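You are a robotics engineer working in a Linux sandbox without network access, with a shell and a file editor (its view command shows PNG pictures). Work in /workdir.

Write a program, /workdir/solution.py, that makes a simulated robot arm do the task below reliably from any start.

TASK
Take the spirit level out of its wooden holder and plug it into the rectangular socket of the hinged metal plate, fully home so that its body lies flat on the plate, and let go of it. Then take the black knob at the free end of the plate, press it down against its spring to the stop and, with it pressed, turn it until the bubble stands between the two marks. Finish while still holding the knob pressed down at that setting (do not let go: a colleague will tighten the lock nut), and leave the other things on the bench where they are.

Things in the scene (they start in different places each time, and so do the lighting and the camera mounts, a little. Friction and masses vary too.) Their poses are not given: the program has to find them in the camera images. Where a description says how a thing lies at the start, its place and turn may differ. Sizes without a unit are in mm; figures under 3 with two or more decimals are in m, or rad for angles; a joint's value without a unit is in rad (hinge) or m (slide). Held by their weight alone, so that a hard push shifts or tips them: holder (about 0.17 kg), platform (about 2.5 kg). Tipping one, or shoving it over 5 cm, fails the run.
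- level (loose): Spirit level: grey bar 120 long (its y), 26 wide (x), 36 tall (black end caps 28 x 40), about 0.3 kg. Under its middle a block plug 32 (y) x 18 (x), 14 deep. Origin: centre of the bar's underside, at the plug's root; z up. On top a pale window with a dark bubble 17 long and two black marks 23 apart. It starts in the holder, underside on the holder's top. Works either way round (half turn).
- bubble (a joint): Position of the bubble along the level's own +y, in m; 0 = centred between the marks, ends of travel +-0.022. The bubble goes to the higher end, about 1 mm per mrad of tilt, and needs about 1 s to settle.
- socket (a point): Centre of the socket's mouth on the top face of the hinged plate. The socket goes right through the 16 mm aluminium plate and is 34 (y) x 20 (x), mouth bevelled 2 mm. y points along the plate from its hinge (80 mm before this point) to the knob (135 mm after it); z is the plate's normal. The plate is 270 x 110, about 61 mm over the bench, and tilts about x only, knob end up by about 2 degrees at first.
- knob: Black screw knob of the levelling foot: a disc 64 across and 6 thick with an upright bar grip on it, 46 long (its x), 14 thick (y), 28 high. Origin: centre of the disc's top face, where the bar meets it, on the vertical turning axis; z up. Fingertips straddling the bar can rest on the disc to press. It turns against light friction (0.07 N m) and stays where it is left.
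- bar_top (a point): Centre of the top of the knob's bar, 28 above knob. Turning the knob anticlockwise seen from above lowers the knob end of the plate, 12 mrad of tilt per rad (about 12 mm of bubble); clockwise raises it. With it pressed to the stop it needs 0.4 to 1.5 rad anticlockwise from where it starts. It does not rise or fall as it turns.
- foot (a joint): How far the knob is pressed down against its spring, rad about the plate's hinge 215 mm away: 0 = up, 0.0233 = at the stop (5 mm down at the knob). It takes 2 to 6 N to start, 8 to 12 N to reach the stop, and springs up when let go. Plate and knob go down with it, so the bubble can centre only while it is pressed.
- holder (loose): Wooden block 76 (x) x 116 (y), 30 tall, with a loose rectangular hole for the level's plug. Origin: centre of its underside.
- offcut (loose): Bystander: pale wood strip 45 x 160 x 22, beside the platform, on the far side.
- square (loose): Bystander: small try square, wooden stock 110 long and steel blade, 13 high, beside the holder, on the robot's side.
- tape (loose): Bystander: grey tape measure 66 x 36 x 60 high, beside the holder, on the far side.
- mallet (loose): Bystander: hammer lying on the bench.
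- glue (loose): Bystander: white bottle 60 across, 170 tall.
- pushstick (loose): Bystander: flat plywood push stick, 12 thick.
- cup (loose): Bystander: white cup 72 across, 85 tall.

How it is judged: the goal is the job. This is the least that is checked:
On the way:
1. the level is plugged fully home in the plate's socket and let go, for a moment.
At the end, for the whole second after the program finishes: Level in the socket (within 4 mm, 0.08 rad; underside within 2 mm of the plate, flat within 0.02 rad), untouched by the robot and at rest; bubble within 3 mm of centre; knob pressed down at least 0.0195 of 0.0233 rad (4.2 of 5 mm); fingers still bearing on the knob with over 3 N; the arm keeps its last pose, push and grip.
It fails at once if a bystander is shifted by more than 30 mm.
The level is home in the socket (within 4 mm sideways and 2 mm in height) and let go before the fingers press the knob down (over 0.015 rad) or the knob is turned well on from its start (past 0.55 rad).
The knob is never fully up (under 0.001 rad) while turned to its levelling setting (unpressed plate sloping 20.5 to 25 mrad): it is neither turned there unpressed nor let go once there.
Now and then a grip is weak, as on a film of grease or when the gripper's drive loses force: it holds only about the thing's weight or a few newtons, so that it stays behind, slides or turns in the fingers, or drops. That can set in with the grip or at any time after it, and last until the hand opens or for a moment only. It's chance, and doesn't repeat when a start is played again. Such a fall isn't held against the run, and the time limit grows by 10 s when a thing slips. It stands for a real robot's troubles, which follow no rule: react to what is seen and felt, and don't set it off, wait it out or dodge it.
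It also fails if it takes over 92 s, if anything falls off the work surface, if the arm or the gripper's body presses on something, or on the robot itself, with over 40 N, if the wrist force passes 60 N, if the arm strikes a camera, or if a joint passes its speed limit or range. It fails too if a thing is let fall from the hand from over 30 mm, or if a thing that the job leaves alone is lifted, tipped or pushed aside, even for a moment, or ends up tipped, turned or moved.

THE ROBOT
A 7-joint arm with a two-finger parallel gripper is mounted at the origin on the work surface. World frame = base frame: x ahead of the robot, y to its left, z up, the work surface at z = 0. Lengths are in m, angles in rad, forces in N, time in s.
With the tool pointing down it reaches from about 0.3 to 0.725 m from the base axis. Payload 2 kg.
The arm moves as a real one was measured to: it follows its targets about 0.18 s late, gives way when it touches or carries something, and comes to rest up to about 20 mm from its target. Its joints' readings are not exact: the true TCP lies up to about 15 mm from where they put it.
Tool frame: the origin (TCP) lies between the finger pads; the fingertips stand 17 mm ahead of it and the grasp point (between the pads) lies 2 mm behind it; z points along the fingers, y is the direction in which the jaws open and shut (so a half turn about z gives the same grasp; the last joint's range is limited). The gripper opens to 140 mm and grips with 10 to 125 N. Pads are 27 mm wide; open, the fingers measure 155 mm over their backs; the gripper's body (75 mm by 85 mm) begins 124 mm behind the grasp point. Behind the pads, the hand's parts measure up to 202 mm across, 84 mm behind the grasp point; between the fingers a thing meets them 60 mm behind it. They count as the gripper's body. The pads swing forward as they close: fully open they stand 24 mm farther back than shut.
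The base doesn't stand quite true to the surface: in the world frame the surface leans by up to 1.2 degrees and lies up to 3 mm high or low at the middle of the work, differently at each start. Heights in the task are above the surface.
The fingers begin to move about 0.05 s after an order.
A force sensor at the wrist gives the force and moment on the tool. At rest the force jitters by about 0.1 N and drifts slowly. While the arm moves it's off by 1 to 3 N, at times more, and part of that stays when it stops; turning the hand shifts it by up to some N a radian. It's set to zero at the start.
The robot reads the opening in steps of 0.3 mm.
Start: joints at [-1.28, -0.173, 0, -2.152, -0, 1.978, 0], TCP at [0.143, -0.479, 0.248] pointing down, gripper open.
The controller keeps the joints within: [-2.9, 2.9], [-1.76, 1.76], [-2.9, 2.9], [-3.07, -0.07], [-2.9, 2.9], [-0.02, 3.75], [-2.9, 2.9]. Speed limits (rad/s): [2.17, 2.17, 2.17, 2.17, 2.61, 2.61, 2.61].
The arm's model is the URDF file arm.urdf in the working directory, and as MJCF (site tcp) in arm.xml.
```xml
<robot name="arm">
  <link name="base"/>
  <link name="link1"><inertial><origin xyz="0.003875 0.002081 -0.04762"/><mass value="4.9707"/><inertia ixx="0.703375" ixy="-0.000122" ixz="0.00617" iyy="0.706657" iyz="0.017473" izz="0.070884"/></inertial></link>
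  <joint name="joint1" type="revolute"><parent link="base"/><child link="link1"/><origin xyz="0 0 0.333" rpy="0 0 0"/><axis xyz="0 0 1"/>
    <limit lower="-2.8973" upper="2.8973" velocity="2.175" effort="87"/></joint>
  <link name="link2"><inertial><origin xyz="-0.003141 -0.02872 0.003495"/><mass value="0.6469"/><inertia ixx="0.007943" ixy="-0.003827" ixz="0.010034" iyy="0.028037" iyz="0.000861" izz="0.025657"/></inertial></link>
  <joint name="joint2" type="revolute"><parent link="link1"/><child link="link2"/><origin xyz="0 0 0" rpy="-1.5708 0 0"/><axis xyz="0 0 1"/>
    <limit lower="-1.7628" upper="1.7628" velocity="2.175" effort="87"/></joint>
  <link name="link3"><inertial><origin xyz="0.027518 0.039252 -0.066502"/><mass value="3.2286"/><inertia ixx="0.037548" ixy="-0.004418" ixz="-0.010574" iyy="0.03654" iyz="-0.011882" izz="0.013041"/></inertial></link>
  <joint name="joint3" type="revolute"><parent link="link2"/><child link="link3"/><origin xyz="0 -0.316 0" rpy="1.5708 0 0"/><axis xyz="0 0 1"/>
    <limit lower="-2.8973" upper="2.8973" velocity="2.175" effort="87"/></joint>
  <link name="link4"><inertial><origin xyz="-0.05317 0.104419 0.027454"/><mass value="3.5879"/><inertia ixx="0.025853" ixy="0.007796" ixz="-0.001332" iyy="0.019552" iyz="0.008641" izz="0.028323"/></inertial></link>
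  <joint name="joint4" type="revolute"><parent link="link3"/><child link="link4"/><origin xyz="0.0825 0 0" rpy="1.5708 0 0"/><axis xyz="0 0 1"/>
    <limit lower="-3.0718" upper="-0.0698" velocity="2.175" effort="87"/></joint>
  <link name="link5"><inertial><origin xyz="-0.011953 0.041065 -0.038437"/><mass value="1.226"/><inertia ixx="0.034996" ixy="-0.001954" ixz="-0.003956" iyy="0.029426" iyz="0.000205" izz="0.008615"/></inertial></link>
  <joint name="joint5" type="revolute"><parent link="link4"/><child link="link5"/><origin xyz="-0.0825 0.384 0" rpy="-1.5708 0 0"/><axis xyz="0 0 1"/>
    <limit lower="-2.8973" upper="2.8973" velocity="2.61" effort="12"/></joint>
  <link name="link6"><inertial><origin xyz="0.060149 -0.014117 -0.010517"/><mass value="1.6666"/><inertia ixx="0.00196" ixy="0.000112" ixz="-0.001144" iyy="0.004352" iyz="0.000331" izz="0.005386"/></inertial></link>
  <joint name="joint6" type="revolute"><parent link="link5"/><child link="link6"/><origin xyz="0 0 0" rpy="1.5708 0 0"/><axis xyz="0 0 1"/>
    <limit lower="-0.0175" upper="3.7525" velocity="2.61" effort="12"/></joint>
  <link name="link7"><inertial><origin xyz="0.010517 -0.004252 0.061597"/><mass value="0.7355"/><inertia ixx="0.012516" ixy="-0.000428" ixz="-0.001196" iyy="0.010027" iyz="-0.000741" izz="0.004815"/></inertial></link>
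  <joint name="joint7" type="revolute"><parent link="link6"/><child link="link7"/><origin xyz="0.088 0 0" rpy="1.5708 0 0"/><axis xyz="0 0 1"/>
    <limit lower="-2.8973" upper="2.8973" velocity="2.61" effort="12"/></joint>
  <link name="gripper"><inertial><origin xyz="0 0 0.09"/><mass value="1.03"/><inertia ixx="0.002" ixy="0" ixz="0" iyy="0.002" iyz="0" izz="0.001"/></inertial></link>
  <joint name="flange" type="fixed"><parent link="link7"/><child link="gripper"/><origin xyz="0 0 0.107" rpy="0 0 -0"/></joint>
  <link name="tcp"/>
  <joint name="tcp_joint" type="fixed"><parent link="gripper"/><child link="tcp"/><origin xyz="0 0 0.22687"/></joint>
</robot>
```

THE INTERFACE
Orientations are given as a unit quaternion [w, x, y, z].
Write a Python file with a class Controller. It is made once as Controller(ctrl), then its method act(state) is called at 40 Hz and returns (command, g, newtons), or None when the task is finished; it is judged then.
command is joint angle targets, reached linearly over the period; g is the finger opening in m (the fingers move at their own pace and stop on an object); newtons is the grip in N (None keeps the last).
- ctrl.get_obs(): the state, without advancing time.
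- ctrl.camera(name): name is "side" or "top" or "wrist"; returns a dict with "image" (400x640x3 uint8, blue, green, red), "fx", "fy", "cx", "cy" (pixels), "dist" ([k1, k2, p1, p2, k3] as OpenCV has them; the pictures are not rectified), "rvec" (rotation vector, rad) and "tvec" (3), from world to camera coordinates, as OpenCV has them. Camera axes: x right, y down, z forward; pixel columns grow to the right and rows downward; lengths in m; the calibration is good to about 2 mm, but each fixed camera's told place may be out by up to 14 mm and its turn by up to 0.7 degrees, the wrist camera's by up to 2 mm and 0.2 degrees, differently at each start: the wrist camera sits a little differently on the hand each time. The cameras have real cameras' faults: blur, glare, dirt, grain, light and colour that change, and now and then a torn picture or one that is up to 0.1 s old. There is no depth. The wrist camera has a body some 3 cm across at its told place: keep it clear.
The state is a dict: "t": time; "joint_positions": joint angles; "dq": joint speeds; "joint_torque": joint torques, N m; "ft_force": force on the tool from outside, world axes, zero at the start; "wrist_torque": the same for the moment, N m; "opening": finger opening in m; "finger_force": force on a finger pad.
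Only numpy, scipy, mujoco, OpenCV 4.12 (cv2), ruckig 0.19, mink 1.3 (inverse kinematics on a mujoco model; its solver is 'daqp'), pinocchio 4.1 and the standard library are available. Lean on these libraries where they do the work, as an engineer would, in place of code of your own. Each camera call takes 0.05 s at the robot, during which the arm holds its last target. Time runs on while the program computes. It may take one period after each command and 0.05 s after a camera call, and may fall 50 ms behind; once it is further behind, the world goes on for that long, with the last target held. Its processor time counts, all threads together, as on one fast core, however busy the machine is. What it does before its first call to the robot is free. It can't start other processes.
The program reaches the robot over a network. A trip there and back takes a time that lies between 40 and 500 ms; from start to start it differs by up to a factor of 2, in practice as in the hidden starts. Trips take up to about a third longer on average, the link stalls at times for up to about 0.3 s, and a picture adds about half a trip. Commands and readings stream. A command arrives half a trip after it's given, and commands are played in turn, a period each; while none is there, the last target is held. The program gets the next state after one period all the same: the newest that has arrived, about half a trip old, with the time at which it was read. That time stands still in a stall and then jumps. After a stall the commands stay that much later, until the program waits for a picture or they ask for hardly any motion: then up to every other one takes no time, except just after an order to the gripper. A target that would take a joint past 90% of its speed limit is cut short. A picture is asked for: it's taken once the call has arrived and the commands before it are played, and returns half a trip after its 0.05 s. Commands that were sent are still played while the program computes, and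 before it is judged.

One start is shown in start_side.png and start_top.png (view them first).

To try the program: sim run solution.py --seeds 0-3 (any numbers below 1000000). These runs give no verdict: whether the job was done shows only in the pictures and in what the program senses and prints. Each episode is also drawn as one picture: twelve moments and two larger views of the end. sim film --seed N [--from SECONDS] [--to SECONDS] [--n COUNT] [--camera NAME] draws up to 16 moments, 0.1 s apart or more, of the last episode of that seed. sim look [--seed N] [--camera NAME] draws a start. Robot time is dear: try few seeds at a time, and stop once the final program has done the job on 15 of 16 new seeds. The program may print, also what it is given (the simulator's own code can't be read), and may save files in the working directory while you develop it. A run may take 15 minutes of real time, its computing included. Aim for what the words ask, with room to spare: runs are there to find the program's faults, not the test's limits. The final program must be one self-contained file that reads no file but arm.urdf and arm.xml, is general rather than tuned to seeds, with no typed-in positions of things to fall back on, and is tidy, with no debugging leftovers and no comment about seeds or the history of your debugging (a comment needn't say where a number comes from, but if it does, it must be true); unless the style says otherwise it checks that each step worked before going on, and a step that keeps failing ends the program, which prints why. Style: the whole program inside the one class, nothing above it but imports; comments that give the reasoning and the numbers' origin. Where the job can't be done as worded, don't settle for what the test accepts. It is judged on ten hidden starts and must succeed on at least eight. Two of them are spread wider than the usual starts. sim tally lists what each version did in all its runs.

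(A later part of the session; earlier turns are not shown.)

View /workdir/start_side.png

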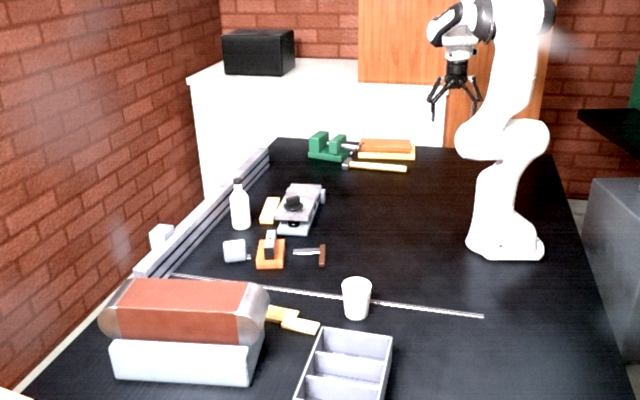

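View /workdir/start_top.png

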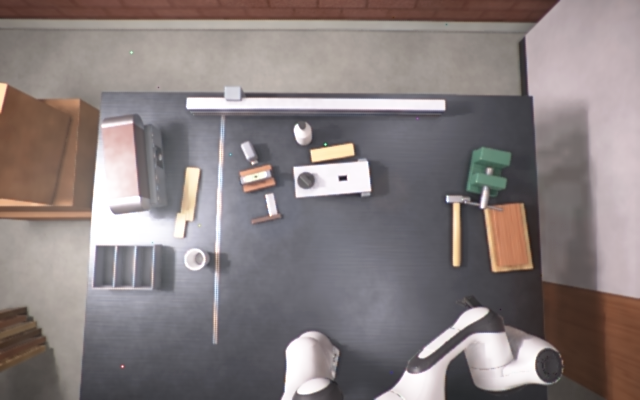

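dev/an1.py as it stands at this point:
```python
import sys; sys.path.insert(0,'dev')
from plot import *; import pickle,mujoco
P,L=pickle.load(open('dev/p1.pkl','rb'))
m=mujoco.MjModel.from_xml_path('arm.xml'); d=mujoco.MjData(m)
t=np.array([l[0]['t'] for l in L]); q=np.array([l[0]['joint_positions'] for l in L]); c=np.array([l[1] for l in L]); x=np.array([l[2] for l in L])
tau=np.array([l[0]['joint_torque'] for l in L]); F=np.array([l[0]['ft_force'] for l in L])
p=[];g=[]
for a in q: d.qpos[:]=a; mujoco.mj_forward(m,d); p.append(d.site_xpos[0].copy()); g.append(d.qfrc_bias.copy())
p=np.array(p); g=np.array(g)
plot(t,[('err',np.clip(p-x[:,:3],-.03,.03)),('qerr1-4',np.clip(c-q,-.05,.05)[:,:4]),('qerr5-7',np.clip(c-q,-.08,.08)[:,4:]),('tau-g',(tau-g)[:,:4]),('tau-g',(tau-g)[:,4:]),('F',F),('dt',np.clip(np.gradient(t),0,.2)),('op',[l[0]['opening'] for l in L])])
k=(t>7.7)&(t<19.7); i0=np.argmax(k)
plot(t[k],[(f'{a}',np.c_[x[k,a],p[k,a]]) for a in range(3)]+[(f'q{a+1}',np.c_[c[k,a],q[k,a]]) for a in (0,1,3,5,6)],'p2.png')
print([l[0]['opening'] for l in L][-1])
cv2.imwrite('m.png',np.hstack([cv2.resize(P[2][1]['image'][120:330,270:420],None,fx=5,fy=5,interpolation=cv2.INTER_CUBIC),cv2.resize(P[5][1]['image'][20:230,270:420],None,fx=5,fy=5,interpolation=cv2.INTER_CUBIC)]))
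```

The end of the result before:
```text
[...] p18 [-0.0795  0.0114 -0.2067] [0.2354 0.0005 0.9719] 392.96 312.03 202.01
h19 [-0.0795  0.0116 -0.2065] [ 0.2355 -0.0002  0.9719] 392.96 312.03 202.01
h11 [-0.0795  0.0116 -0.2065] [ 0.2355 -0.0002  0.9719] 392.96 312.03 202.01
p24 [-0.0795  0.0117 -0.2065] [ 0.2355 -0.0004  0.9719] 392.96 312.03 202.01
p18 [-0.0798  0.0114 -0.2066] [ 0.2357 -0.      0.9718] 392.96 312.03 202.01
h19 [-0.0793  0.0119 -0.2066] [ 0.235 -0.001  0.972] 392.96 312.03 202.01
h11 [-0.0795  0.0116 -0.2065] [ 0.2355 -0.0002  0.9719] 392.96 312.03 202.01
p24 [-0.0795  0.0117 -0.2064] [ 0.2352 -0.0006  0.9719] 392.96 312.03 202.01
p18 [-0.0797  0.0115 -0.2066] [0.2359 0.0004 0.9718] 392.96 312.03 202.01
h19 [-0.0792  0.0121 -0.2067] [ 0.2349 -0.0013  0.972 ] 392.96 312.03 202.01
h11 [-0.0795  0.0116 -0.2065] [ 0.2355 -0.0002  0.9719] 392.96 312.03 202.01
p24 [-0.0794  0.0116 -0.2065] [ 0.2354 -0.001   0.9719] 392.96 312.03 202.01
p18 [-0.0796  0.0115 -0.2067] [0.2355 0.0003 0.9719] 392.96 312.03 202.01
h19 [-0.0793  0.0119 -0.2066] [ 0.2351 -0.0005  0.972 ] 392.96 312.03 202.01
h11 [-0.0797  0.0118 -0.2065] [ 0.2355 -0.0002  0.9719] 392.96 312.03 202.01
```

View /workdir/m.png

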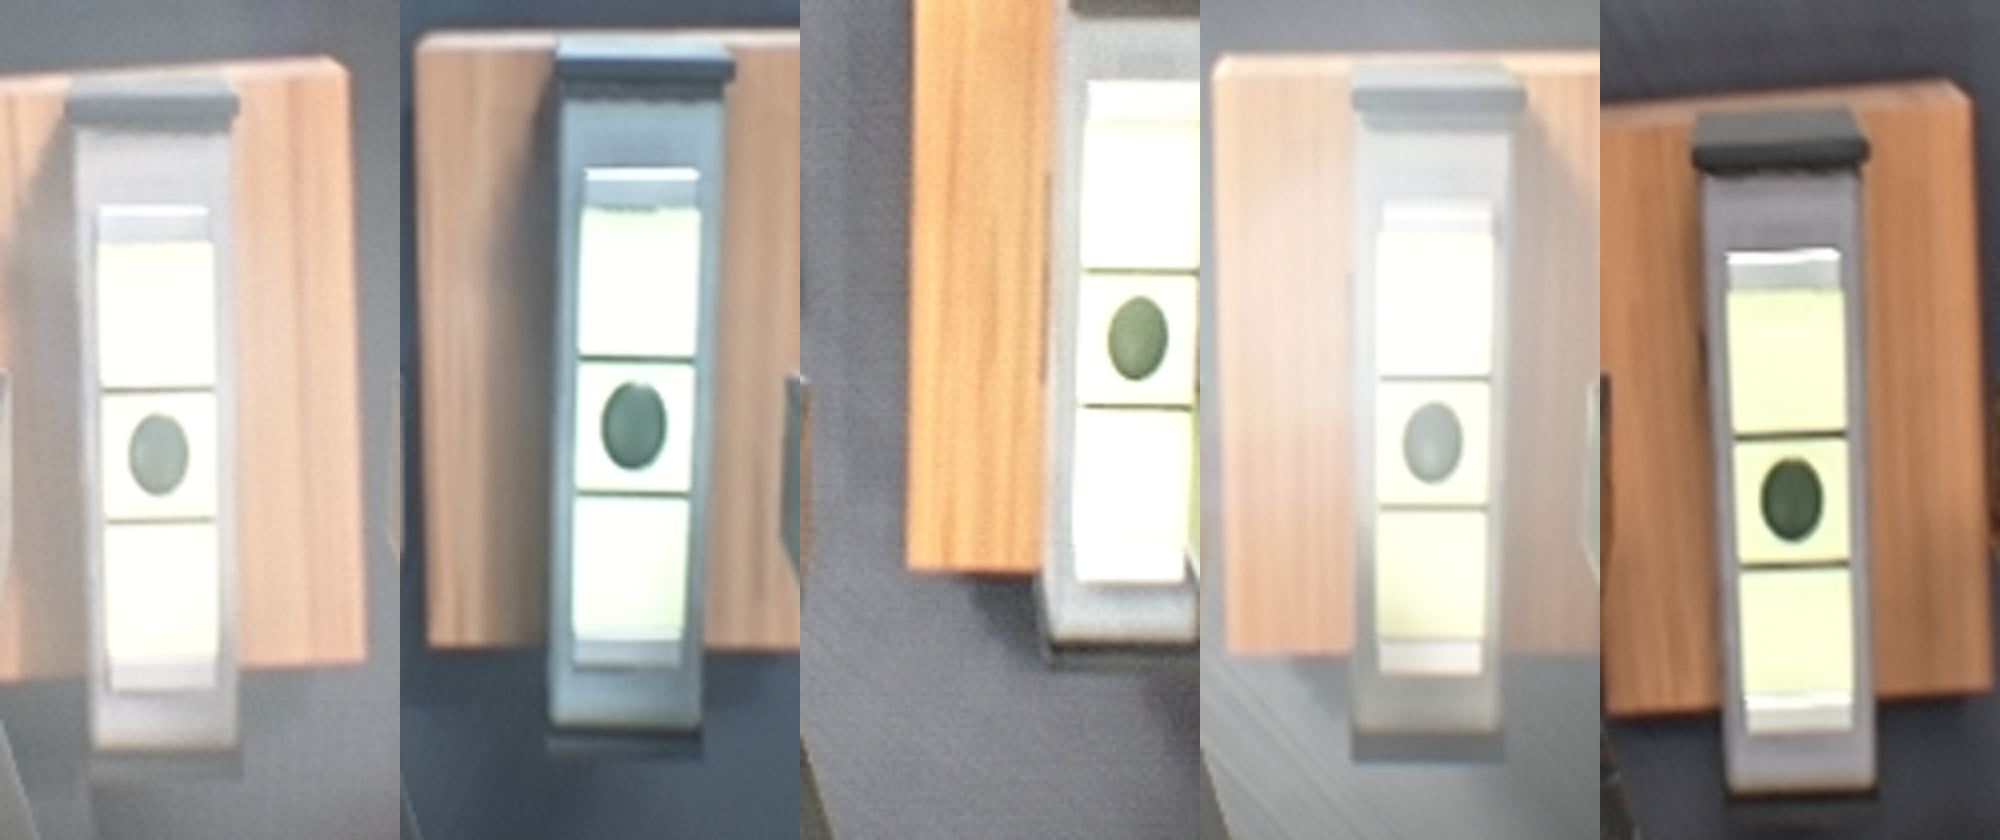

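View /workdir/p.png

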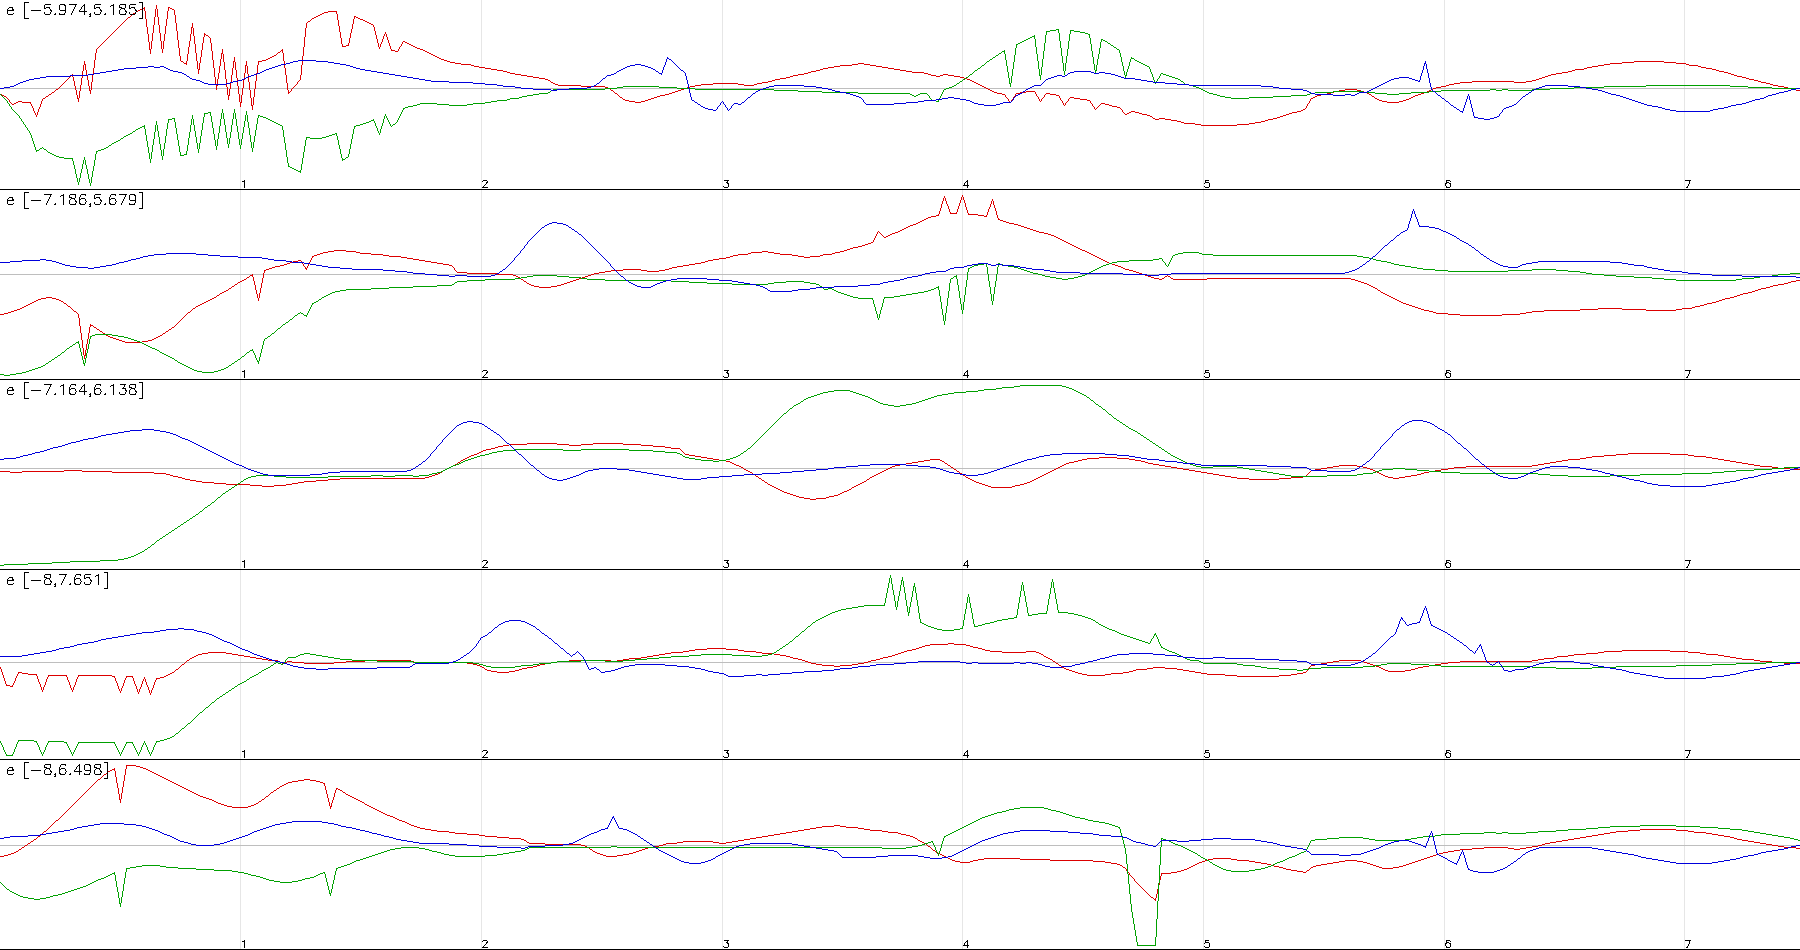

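```bash
cd /workdir; cat > dev/vis.py <<'E'
    @staticmethod
    def pose(position, yaw=0.0, tilt=0.0, roll=0.0):
        T = np.eye(4)
        T[:3, :3], T[:3, 3] = Rotation.from_euler("ZXY", [yaw, tilt, roll]).as_matrix(), position
        return T

    @staticmethod
    def yaw_of(T):
        return np.arctan2(-T[0, 1], T[1, 1])

    @staticmethod
    def apply(T, points):
        return np.asarray(points) @ np.swapaxes(T[..., :3, :3], -1, -2) + T[..., None, :3, 3]

    def prepare(self, cam, tool, opening):
        cam["view"] = np.eye(4)
        cam["view"][:3, :3], cam["view"][:3, 3] = cv2.Rodrigues(np.array(cam["rvec"], float))[0], np.ravel(cam["tvec"])
        cam["smooth"] = cv2.GaussianBlur(cam["image"].astype(np.float32), (0, 0), 0.7)
        cam["tool"] = tool
        clear = np.zeros(cam["image"].shape[:2], np.uint8)
        clear[2:-2, 2:-2] = 1
        if opening is not None:
            half, back = opening / 2, 0.024 * (opening / 0.14) ** 2
            pad = [(0.015, half - 0.001, half + 0.009, 0.019 - back), (0.015, half - 0.001, half + 0.009, -0.05 - back)]
            links = [(0.02, half - 0.001, half + 0.05, -0.045 - back), (0.02, 0.3 * half, 0.06 + 0.3 * half, -0.13)]
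            for side in (-1, 1):
                for part in (pad, links):
                    corners = [(x, side * y, z) for w, a, b, z in part for x in (-w, w) for y in (a, b)]
                    outline = cv2.convexHull(self.project(cam, tool, corners).round().astype(np.int32))
                    cv2.fillConvexPoly(clear, outline, 0)
        cam["clear"] = clear
        return cam

    def project(self, cam, T, points):
        X = self.apply(cam["view"] @ T, points)
        x, y = X[..., 0] / X[..., 2], X[..., 1] / X[..., 2]
        k1, k2, p1, p2, k3 = cam["dist"]
        r = np.minimum(x * x + y * y, 1.2)
        f = 1 + r * (k1 + r * (k2 + r * k3))
        return np.stack([cam["fx"] * (x * f + 2 * p1 * x * y + p2 * (r + 2 * x * x)) + cam["cx"],
                         cam["fy"] * (y * f + p1 * (r + 2 * y * y) + 2 * p2 * x * y) + cam["cy"]], -1)

    @staticmethod
    def sample(image, pixels):
        return cv2.remap(image, pixels.astype(np.float32), None, cv2.INTER_LINEAR)

    def flatten(self, cam, T, xs, ys):
        grid = np.stack(np.meshgrid(xs, ys, [0.0], indexing="ij"), -1).reshape(-1, 3)
        pixels = self.project(cam, T, grid).reshape(len(xs), len(ys), 2)
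        return self.sample(cam["smooth"], pixels), self.sample(cam["clear"], pixels)

    BRIGHT, DARK, WOOD, ANY, LINE = range(5)

    @staticmethod
    def segment(a, b, z, kind, drop=0.0, pitch=0.004):
        a, b = np.array([*a, z]), np.array([*b, z])
        length = np.linalg.norm(b - a)
        n = max(3, round(length / pitch))
        return np.array([[*(a + (b - a) * (i + 0.5) / n), *((b - a) / length), kind, drop] for i in range(n)])

    def rectangle(self, x, y0, y1, z, kind, drop=0.0, pitch=0.004):
        c = [(x, y0), (x, y1), (-x, y1), (-x, y0)]
        return np.vstack([self.segment(c[i - 1], c[i], z, kind, drop, pitch) for i in range(4)])

    def circle(self, y, radius, z, kind, drop):
        a = np.linspace(0, 2 * np.pi, 48, endpoint=False)
        return np.array([[radius * c, y + radius * s, z, -s, c, 0, kind, drop] for c, s in zip(np.cos(a), np.sin(a))])

    def silhouette(self, cam, T, edges):
        eye = np.linalg.inv(cam["view"] @ T)[:3, 3]
        outward = np.cross(edges[:, 3:6], [0, 0, 1])
        points = edges[:, :3].copy()
        points[:, 2] -= edges[:, 7] * (np.sum((eye - points) * outward, 1) > 0)
        return points

    def trace(self, cam, T, points, edges):
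        pixels = self.project(cam, T, points)
        along = self.project(cam, T, points + 1e-4 * edges[:, 3:6]) - pixels
        along /= np.linalg.norm(along, axis=-1, keepdims=True)
        return pixels, along, along[..., ::-1] * [-1, 1]

    def response(self, kinds, before, middle, after):
        step = before - after
        return np.select([kinds == self.BRIGHT, kinds == self.DARK, kinds == self.WOOD, kinds == self.ANY],
                         [step[..., 1], -step[..., 1], step[..., 2] - step[..., 0], np.linalg.norm(step, axis=-1) / 1.7],
                         (before + after - 2 * middle)[..., 1])

    def fit(self, cam, T, edges, slack, ranges=(8, 4, 2.5, 2)):
        start, change, slack = T, np.zeros(6), np.array(slack, float)

        def moved(c):
            M = np.eye(4)
            M[:3, :3], M[:3, 3] = cv2.Rodrigues(c[3:])[0], c[:3]
            return start @ M

        for reach in ranges:
            points = self.silhouette(cam, T, edges)
            pixels, along, across = self.trace(cam, T, points, edges)
            offsets = np.arange(-reach - 1.5, reach + 1.6, 0.5)
            line = pixels[:, None] + offsets[:, None] * across[:, None]
            profile = sum(self.sample(cam["smooth"], line + k * along[:, None]) for k in (-1.5, 0, 1.5)) / 3
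            seen = self.sample(cam["clear"], line)[:, len(offsets) // 2 - 4:len(offsets) // 2 + 5].all(1)
            strength = self.response(edges[:, 6:7], profile[:, :-4], profile[:, 2:-2], profile[:, 4:])
            offsets = offsets[2:-2]
            peak = 1 + np.argmax((strength * (1 - 0.4 * (offsets / reach) ** 2))[:, 1:-1], 1)
            a, b, c = (strength[np.arange(len(peak)), peak + k] for k in (-1, 0, 1))
            shift = offsets[peak] + 0.25 * np.clip((a - c) / np.minimum(a - 2 * b + c, -1e-3), -2, 2)
            target = pixels + shift[:, None] * across
            trust = seen * np.clip((b - 3) / 15, 0, 1)
            for _ in range(3):
                miss = np.sum((target - self.project(cam, T, points)) * across, 1)
                nudged = np.array([moved(change + 1e-5 * e) for e in np.eye(6)])
                J = np.sum((self.project(cam, nudged, points) - self.project(cam, T, points)) * across, -1).T / 1e-5
                weight = trust / (1 + (miss / (0.3 * reach)) ** 2) ** 2
                change += np.linalg.solve(J.T @ (weight[:, None] * J) + np.diag(slack**-2), J.T @ (weight * miss) - change / slack**2)
                T = moved(change)
        self.dbg=(pixels,target,trust,miss)
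        return T, np.sum((trust > 0.2) & (np.abs(miss) < 1.2)) / max(seen.sum(), len(edges) / 3)

    def search(self, cam, T, half, step, yaws, size, paint):
        xs, ys = (np.arange(-round(h / step), round(h / step) + 1) * step for h in half)
        flat, _ = self.flatten(cam, T, xs, ys)
        layers = {"grey": flat.mean(2), "red": flat[..., 2] - flat[..., 0]}
        cells = np.arange(-round(size / step), round(size / step) + 1) * step
        X, Y = np.meshgrid(cells, cells, indexing="ij")
        best = (-1.0, 0, 0, 0)
        for yaw in yaws:
            scores = []
            for name, shade, mask in paint(np.cos(yaw) * X + np.sin(yaw) * Y, np.cos(yaw) * Y - np.sin(yaw) * X):
                layer, mask = layers[name], mask.astype(np.float32)
                shade = cv2.GaussianBlur(shade.astype(np.float32), (0, 0), 0.8)
                shade = (shade - np.average(shade, weights=mask)) * mask
                spread = cv2.filter2D(layer**2, -1, mask) - cv2.filter2D(layer, -1, mask) ** 2 / mask.sum()
                scores.append(cv2.filter2D(layer, -1, shade / np.linalg.norm(shade)) / np.sqrt(np.maximum(spread, 0) + 4 * mask.sum()))
            score = np.mean(scores, 0)
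            i, j = np.unravel_index(score.argmax(), score.shape)
            best = max(best, (score[i, j], xs[i], ys[j], yaw))
        return T @ self.pose([best[1], best[2], 0], best[3]), best[0]

    @staticmethod
    def paint_plate(x, y):
        shade = (abs(x) < 0.055) & (abs(y) < 0.135) & ((abs(x) > 0.01) | (abs(y + 0.045) > 0.017)) & (np.hypot(x, y - 0.09) > 0.032)
        return [("grey", shade, (abs(x) < 0.07) & (abs(y) < 0.15)), ("grey", shade, (abs(x) < 0.048) & (abs(y - 0.015) < 0.11))]

    @staticmethod
    def paint_holder(x, y):
        block, window = (abs(x) < 0.038) & (abs(y) < 0.058), (abs(x) < 0.01) & (abs(y) < 0.045)
        around = (abs(x) < 0.057) & (abs(y) < 0.077)
        return [("red", block & (abs(x) > 0.013), around), ("grey", 0.6 * block + 0.4 * window, around)]
E
cat > dev/cal.py <<'E'
import sys,pickle,glob,time; sys.path.insert(0,'dev')
exec(open('dev/core.py').read()+'\n'+open('dev/vis.py').read()); Controller.run=lambda s:None
np.set_printoptions(precision=4,suppress=True,linewidth=170)
C=Controller(None); R=[];R2=[];O=[]
def eul(T): return np.r_[T[:3,3],Rotation.from_matrix(T[:3,:3]).as_euler('ZXY')]
for f in sorted(glob.glob('dev/a_*'))+['dev/p1.pkl']:
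    P,L=pickle.load(open(f,'rb')); cams={tag:C.prepare(c,C.tool_pose(o['joint_positions']),o['opening'] if n=='wrist' else None) for n,c,o,tag in P}
    top=P[0][1]; t=time.time()
    p,s=C.search(top,C.pose([.53,0,.061]),(.33,.56),.005,np.arange(-3.14,3.14,.12),.17,C.paint_plate)
    h,s2=C.search(top,C.pose([.53,0,.04]),(.33,.56),.005,np.arange(-1.57,1.57,.12),.1,C.paint_holder); print(f,s,s2,time.time()-t)
    for tag,c in cams.items():
        t=time.time()
        if tag[:1]=='p' and tag!='p12':
            T,s=C.search(c,p,(.11,.19),.003,np.arange(-.16,.17,.04),.17,C.paint_plate); T=T@C.pose([0,-.045,0],0,.035)
            T,q=C.fit(c,T,C.rectangle(.055,-.09,.18,0,C.BRIGHT,.016,.006),[.02,.02,.02,.02,.02,.1],(10,6,3,2,2))
            K,q2=C.fit(c,T@C.pose([0,.135,.03],0,-.035),C.circle(0,.032,0,C.DARK,.006),[.02,.02,.02,1e-4,1e-4,1e-4],(10,6,3,2,2))
            print(tag,round(s,2),round(q,2),eul(T),'knob',(np.linalg.inv(T)@K)[:3,3],q2,round(time.time()-t,2))
            if tag=='p18':
                im=C.flatten(c,T,np.arange(-100,101)*.0002,np.arange(-130,131)*.0002)[0].astype(np.uint8); cv2.rectangle(im,(130-95,100-60),(130+95,100+60),(0,0,255)); R.append(im)
        if tag[:1]=='h':
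            T,s=C.search(c,h,(.09,.11),.002,np.arange(-.16,.17,.04),.1,C.paint_holder); T[2,3]=.03
            T,q=C.fit(c,T,C.rectangle(.038,-.058,.058,0,C.WOOD,.03),[.02,.02,.02,.01,.01,.1],(10,6,3,2,2))
            print(tag,round(s,2),round(q,2),eul(T),round(time.time()-t,2))
            if tag in('h11','h13'):
                im=C.flatten(c,T@C.pose([0,0,.037]),np.arange(-100,101)*.0002,np.arange(-400,401)*.0002)[0].astype(np.uint8)
                for k in range(0,801,50): cv2.line(im,(k,0),(k,12),(0,0,255))
                for k in (35,50,150,165): cv2.line(im,(0,k),(40,k),(0,0,255))
                R2.append(im)
                im=c['image'].copy(); im[c['clear']==0,2]=160
                for u,w in zip(*C.dbg[1:3]): cv2.circle(im,tuple(u.round().astype(int)),1,(0,int(255*w),0))
                O.append(im)
cv2.imwrite('m.png',np.hstack([np.vstack(R),np.vstack(R2)])); cv2.imwrite('p.png',np.vstack([np.hstack(O[:3]),np.hstack(O[3:])]))
E
python3 dev/cal.py
```

View /workdir/m.png

View /workdir/p.png

```text
dev/a_1799221815_600.pkl 0.8930458 0.7989417 1.1429362297058105
p24 0.78 1.0 [ 0.6066 -0.1718  0.0735  0.1788  0.0068 -0.0071] knob [0.0001 0.1398 0.0143] 0.9583333333333334 0.11
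p18 0.74 1.0 [ 0.6063 -0.1705  0.073   0.1806  0.0081 -0.0095] knob [0.0001 0.1398 0.0159] 0.9791666666666666 0.11
h19 0.82 0.93 [ 0.642   0.1114  0.0441  0.0898 -0.0006 -0.001 ] 0.09
h11 0.83 0.9 [ 0.6411  0.1119  0.0406  0.0926 -0.0026 -0.0015] 0.1
dev/a_1799221816_612.pkl 0.916656 0.8740388 1.0504560470581055
p24 0.86 1.0 [ 0.6081 -0.2339  0.0726 -0.1488  0.0245 -0.0087] knob [-0.0003  0.1396  0.0149] 1.0 0.11
p18 0.8 1.0 [ 0.6081 -0.2322  0.0723 -0.1468  0.0239 -0.0096] knob [-0.0004  0.1396  0.0164] 1.0 0.13
h19 0.84 0.92 [ 0.4538  0.1994  0.0493  0.4382 -0.0006  0.0003] 0.1
h11 0.79 0.87 [ 0.4527  0.2005  0.0457  0.44   -0.0006  0.0004] 0.1
dev/a_1799221817_396.pkl 0.6677549 0.7883053 1.1089482307434082
p24 0.82 1.0 [ 0.4157  0.256   0.0654 -0.2651  0.0278 -0.009 ] knob [-0.0004  0.1395  0.0165] 0.9583333333333334 0.12
p18 0.8 0.99 [ 0.4144  0.257   0.065  -0.2636  0.03   -0.0099] knob [-0.0003  0.1398  0.0162] 0.9166666666666666 0.11
h19 0.84 0.88 [ 0.5402 -0.203   0.0425 -0.7815  0.0021 -0.0004] 0.1
h11 0.8 0.83 [ 0.54   -0.2012  0.0405 -0.7824  0.002  -0.0003] 0.1
dev/a_1799221817_508.pkl 0.89267945 0.87390023 1.0519251823425293
p24 0.77 0.97 [ 0.501   0.2208  0.0736 -0.2301  0.0397 -0.0063] knob [-0.0007  0.1392  0.0165] 1.0 0.1
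p18 0.76 0.91 [ 0.5     0.2217  0.0736 -0.227   0.0436 -0.0071] knob [-0.0005  0.1394  0.016 ] 1.0 0.13
h19 0.74 0.93 [ 0.5162 -0.1676  0.0393 -0.6635  0.0021 -0.0002] 0.1
h11 0.81 0.92 [ 0.5161 -0.1659  0.0384 -0.6566  0.0018 -0.0024] 0.1
dev/a_1799221836_612.pkl 0.9248048 0.7931826 1.13022780418396
p24 0.81 1.0 [ 0.6006 -0.0865  0.0729 -0.1314  0.0144 -0.0066] knob [-0.0001  0.1394  0.0162] 1.0 0.12
p18 0.74 1.0 [ 0.6001 -0.0852  0.0723 -0.1297  0.0183 -0.008 ] knob [-0.0001  0.1395  0.0167] 0.9583333333333334 0.12
h19 0.86 0.93 [ 0.6443  0.2428  0.0455 -0.3924  0.0004  0.0002] 0.1
h11 0.82 0.88 [ 0.6429  0.2441  0.0447 -0.3938 -0.0024 -0.0003] 0.1
dev/p1.pkl 0.89001167 0.9094135 1.106231451034546
h25 0.75 0.92 [ 0.5221 -0.1343  0.0598 -0.0635 -0.0005 -0.0014] 0.1
h13 0.68 0.92 [ 0.5224 -0.1325  0.0501 -0.0607 -0.0009 -0.0009] 0.11
p25 0.81 0.96 [ 0.4627  0.1114  0.0796 -0.2717  0.0532 -0.0092] knob [0.0004 0.1391 0.0049] 1.0 0.12
p18 0.82 1.0 [ 0.462   0.1126  0.0769 -0.2698  0.0493 -0.0089] knob [0.0001 0.1396 0.012 ] 1.0 0.12
```

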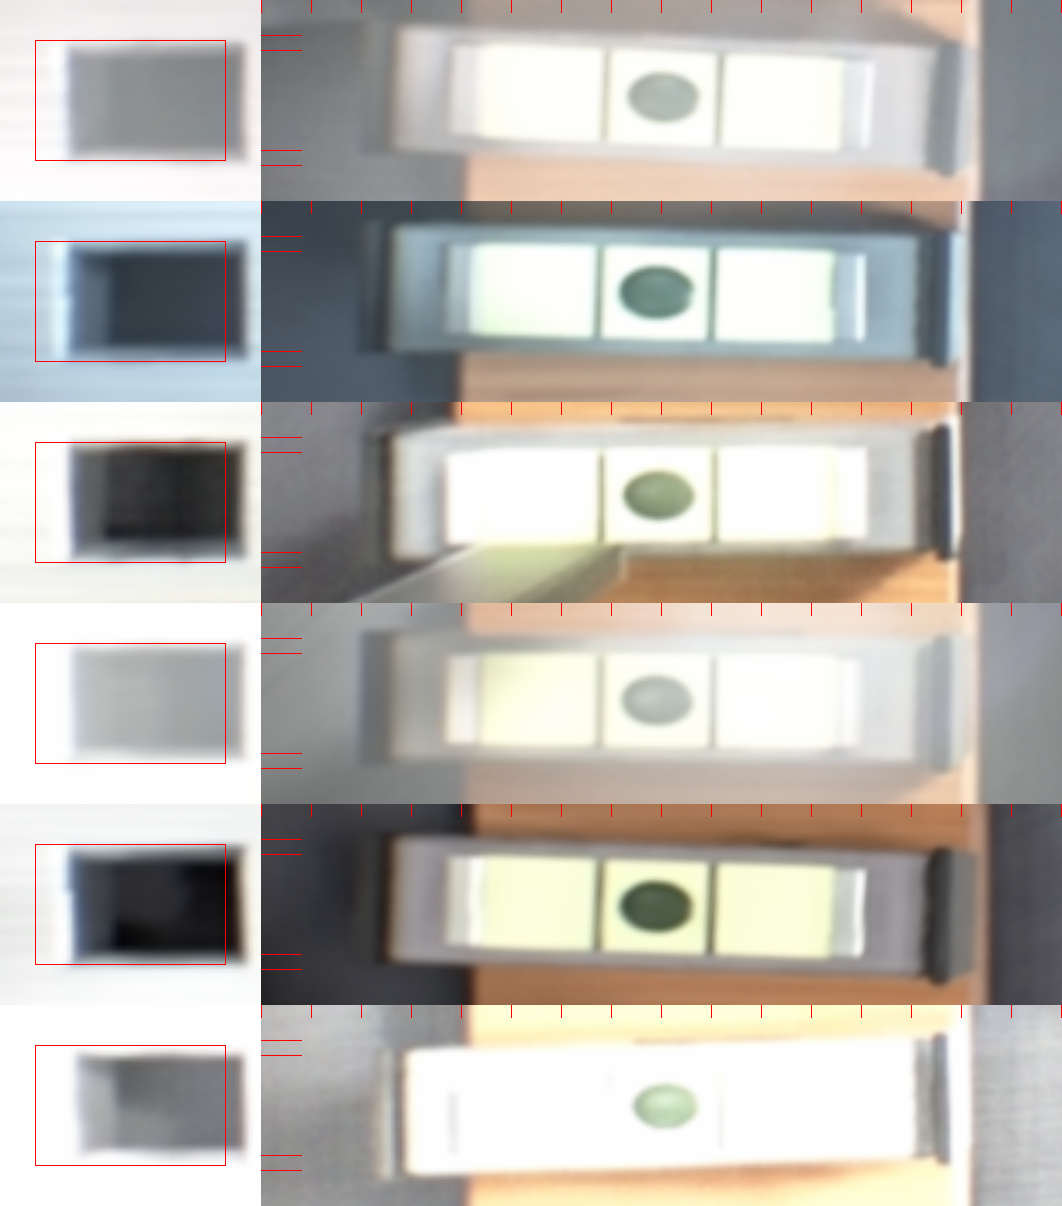

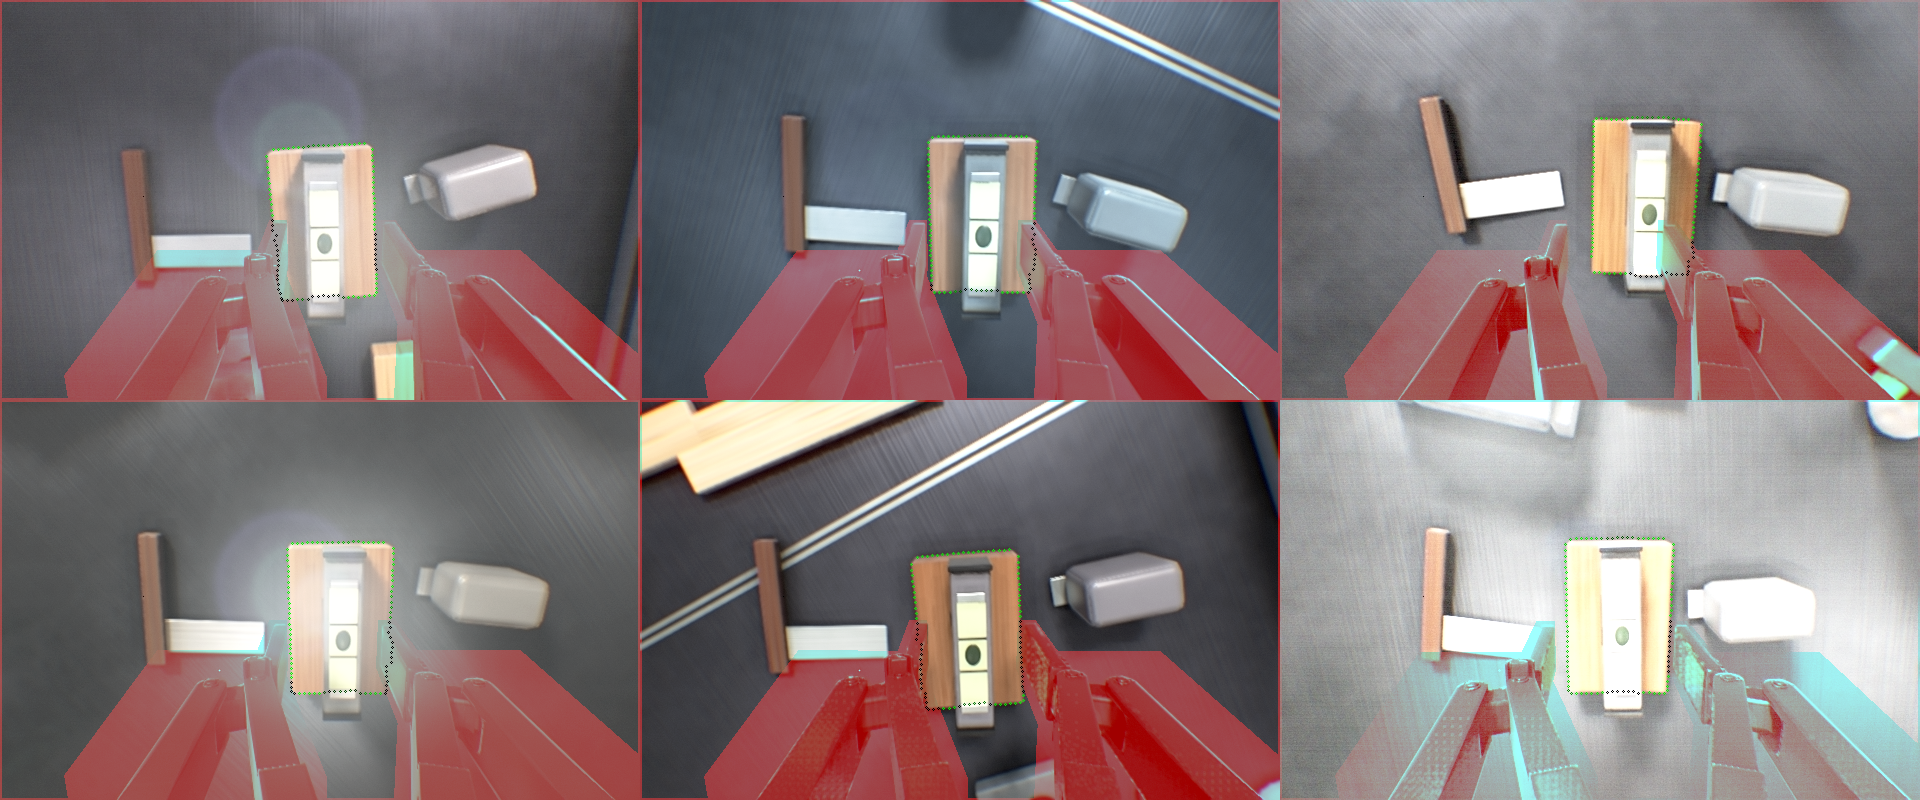

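```bash
cd /workdir; cat > dev/sw.py <<'E'
exec(open('dev/core.py').read()); Controller.run=lambda s:None
np.set_printoptions(precision=2,suppress=True)
C=Controller(None)
for p in ([.4,-.15,.11],[.5,-.2,.11],[.66,-.1,.11],[.42,.4,.11],[.35,0,.11]):
  for q3 in (0,.3,.6,.9,-.6):
    C.config.update(np.array([0,.2,0,-2.2,0,2.3,-2.]))
    C.reach.set_target(mink.SE3.from_rotation_and_translation(mink.SO3.from_matrix(C.hand_rotation(2.2)),np.array(p))); C.posture.set_target(np.array([0,0,q3,0,0,0,0]))
    for i in range(60): C.config.integrate_inplace(mink.solve_ik(C.config,[C.reach,C.posture],1.,'daqp',1e-8),.5)
    print(p,q3,C.config.q)
E
python3 dev/sw.py
```

```text
[0.4, -0.15, 0.11] 0 [-0.36 -0.22 -0.   -2.59 -0.    2.36 -2.56]
[0.4, -0.15, 0.11] 0.3 [-0.65 -0.23  0.3  -2.58  0.1   2.36 -2.63]
[0.4, -0.15, 0.11] 0.6 [-0.95 -0.27  0.6  -2.58  0.21  2.35 -2.72]
[0.4, -0.15, 0.11] 0.9 [-1.25 -0.35  0.9  -2.57  0.37  2.32 -2.84]
[0.4, -0.15, 0.11] -0.6 [ 0.23 -0.27 -0.6  -2.58 -0.21  2.35 -2.4 ]
[0.5, -0.2, 0.11] 0 [-0.38  0.09 -0.   -2.22 -0.    2.31 -2.58]
[0.5, -0.2, 0.11] 0.3 [-0.68  0.09  0.3  -2.22 -0.04  2.31 -2.55]
[0.5, -0.2, 0.11] 0.6 [-0.97  0.11  0.6  -2.22 -0.08  2.3  -2.52]
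[0.5, -0.2, 0.11] 0.9 [-1.27  0.14  0.9  -2.21 -0.15  2.3  -2.47]
[0.5, -0.2, 0.11] -0.6 [ 0.21  0.11 -0.6  -2.22  0.08  2.3  -2.64]
[0.66, -0.1, 0.11] 0 [-0.15  0.45 -0.   -1.69 -0.    2.14 -2.35]
[0.66, -0.1, 0.11] 0.3 [-0.41  0.47  0.3  -1.69 -0.16  2.13 -2.25]
[0.66, -0.1, 0.11] 0.6 [-0.66  0.53  0.6  -1.68 -0.34  2.1  -2.15]
[0.66, -0.1, 0.11] 0.9 [-0.88  0.65  0.9  -1.66 -0.56  2.04 -2.02]
[0.66, -0.1, 0.11] -0.6 [ 0.36  0.53 -0.6  -1.68  0.34  2.1  -2.55]
[0.42, 0.4, 0.11] 0 [ 0.76  0.2   0.   -2.06 -0.    2.26 -1.44]
[0.42, 0.4, 0.11] 0.3 [ 0.47  0.21  0.3  -2.06 -0.08  2.26 -1.38]
[0.42, 0.4, 0.11] 0.6 [ 0.18  0.24  0.6  -2.06 -0.18  2.25 -1.32]
[0.42, 0.4, 0.11] 0.9 [-0.1   0.32  0.9  -2.05 -0.31  2.23 -1.22]
[0.42, 0.4, 0.11] -0.6 [ 1.34  0.24 -0.6  -2.06  0.18  2.25 -1.56]
[0.35, 0, 0.11] 0 [-0.   -0.48 -0.   -2.82 -0.    2.34 -2.2 ]
[0.35, 0, 0.11] 0.3 [-0.28 -0.49  0.3  -2.81  0.19  2.33 -2.35]
[0.35, 0, 0.11] 0.6 [-0.56 -0.56  0.6  -2.8   0.41  2.28 -2.5 ]
[0.35, 0, 0.11] 0.9 [-0.85 -0.71  0.9  -2.77  0.67  2.17 -2.7 ]
[0.35, 0, 0.11] -0.6 [ 0.56 -0.56 -0.6  -2.8  -0.41  2.28 -1.9 ]
```

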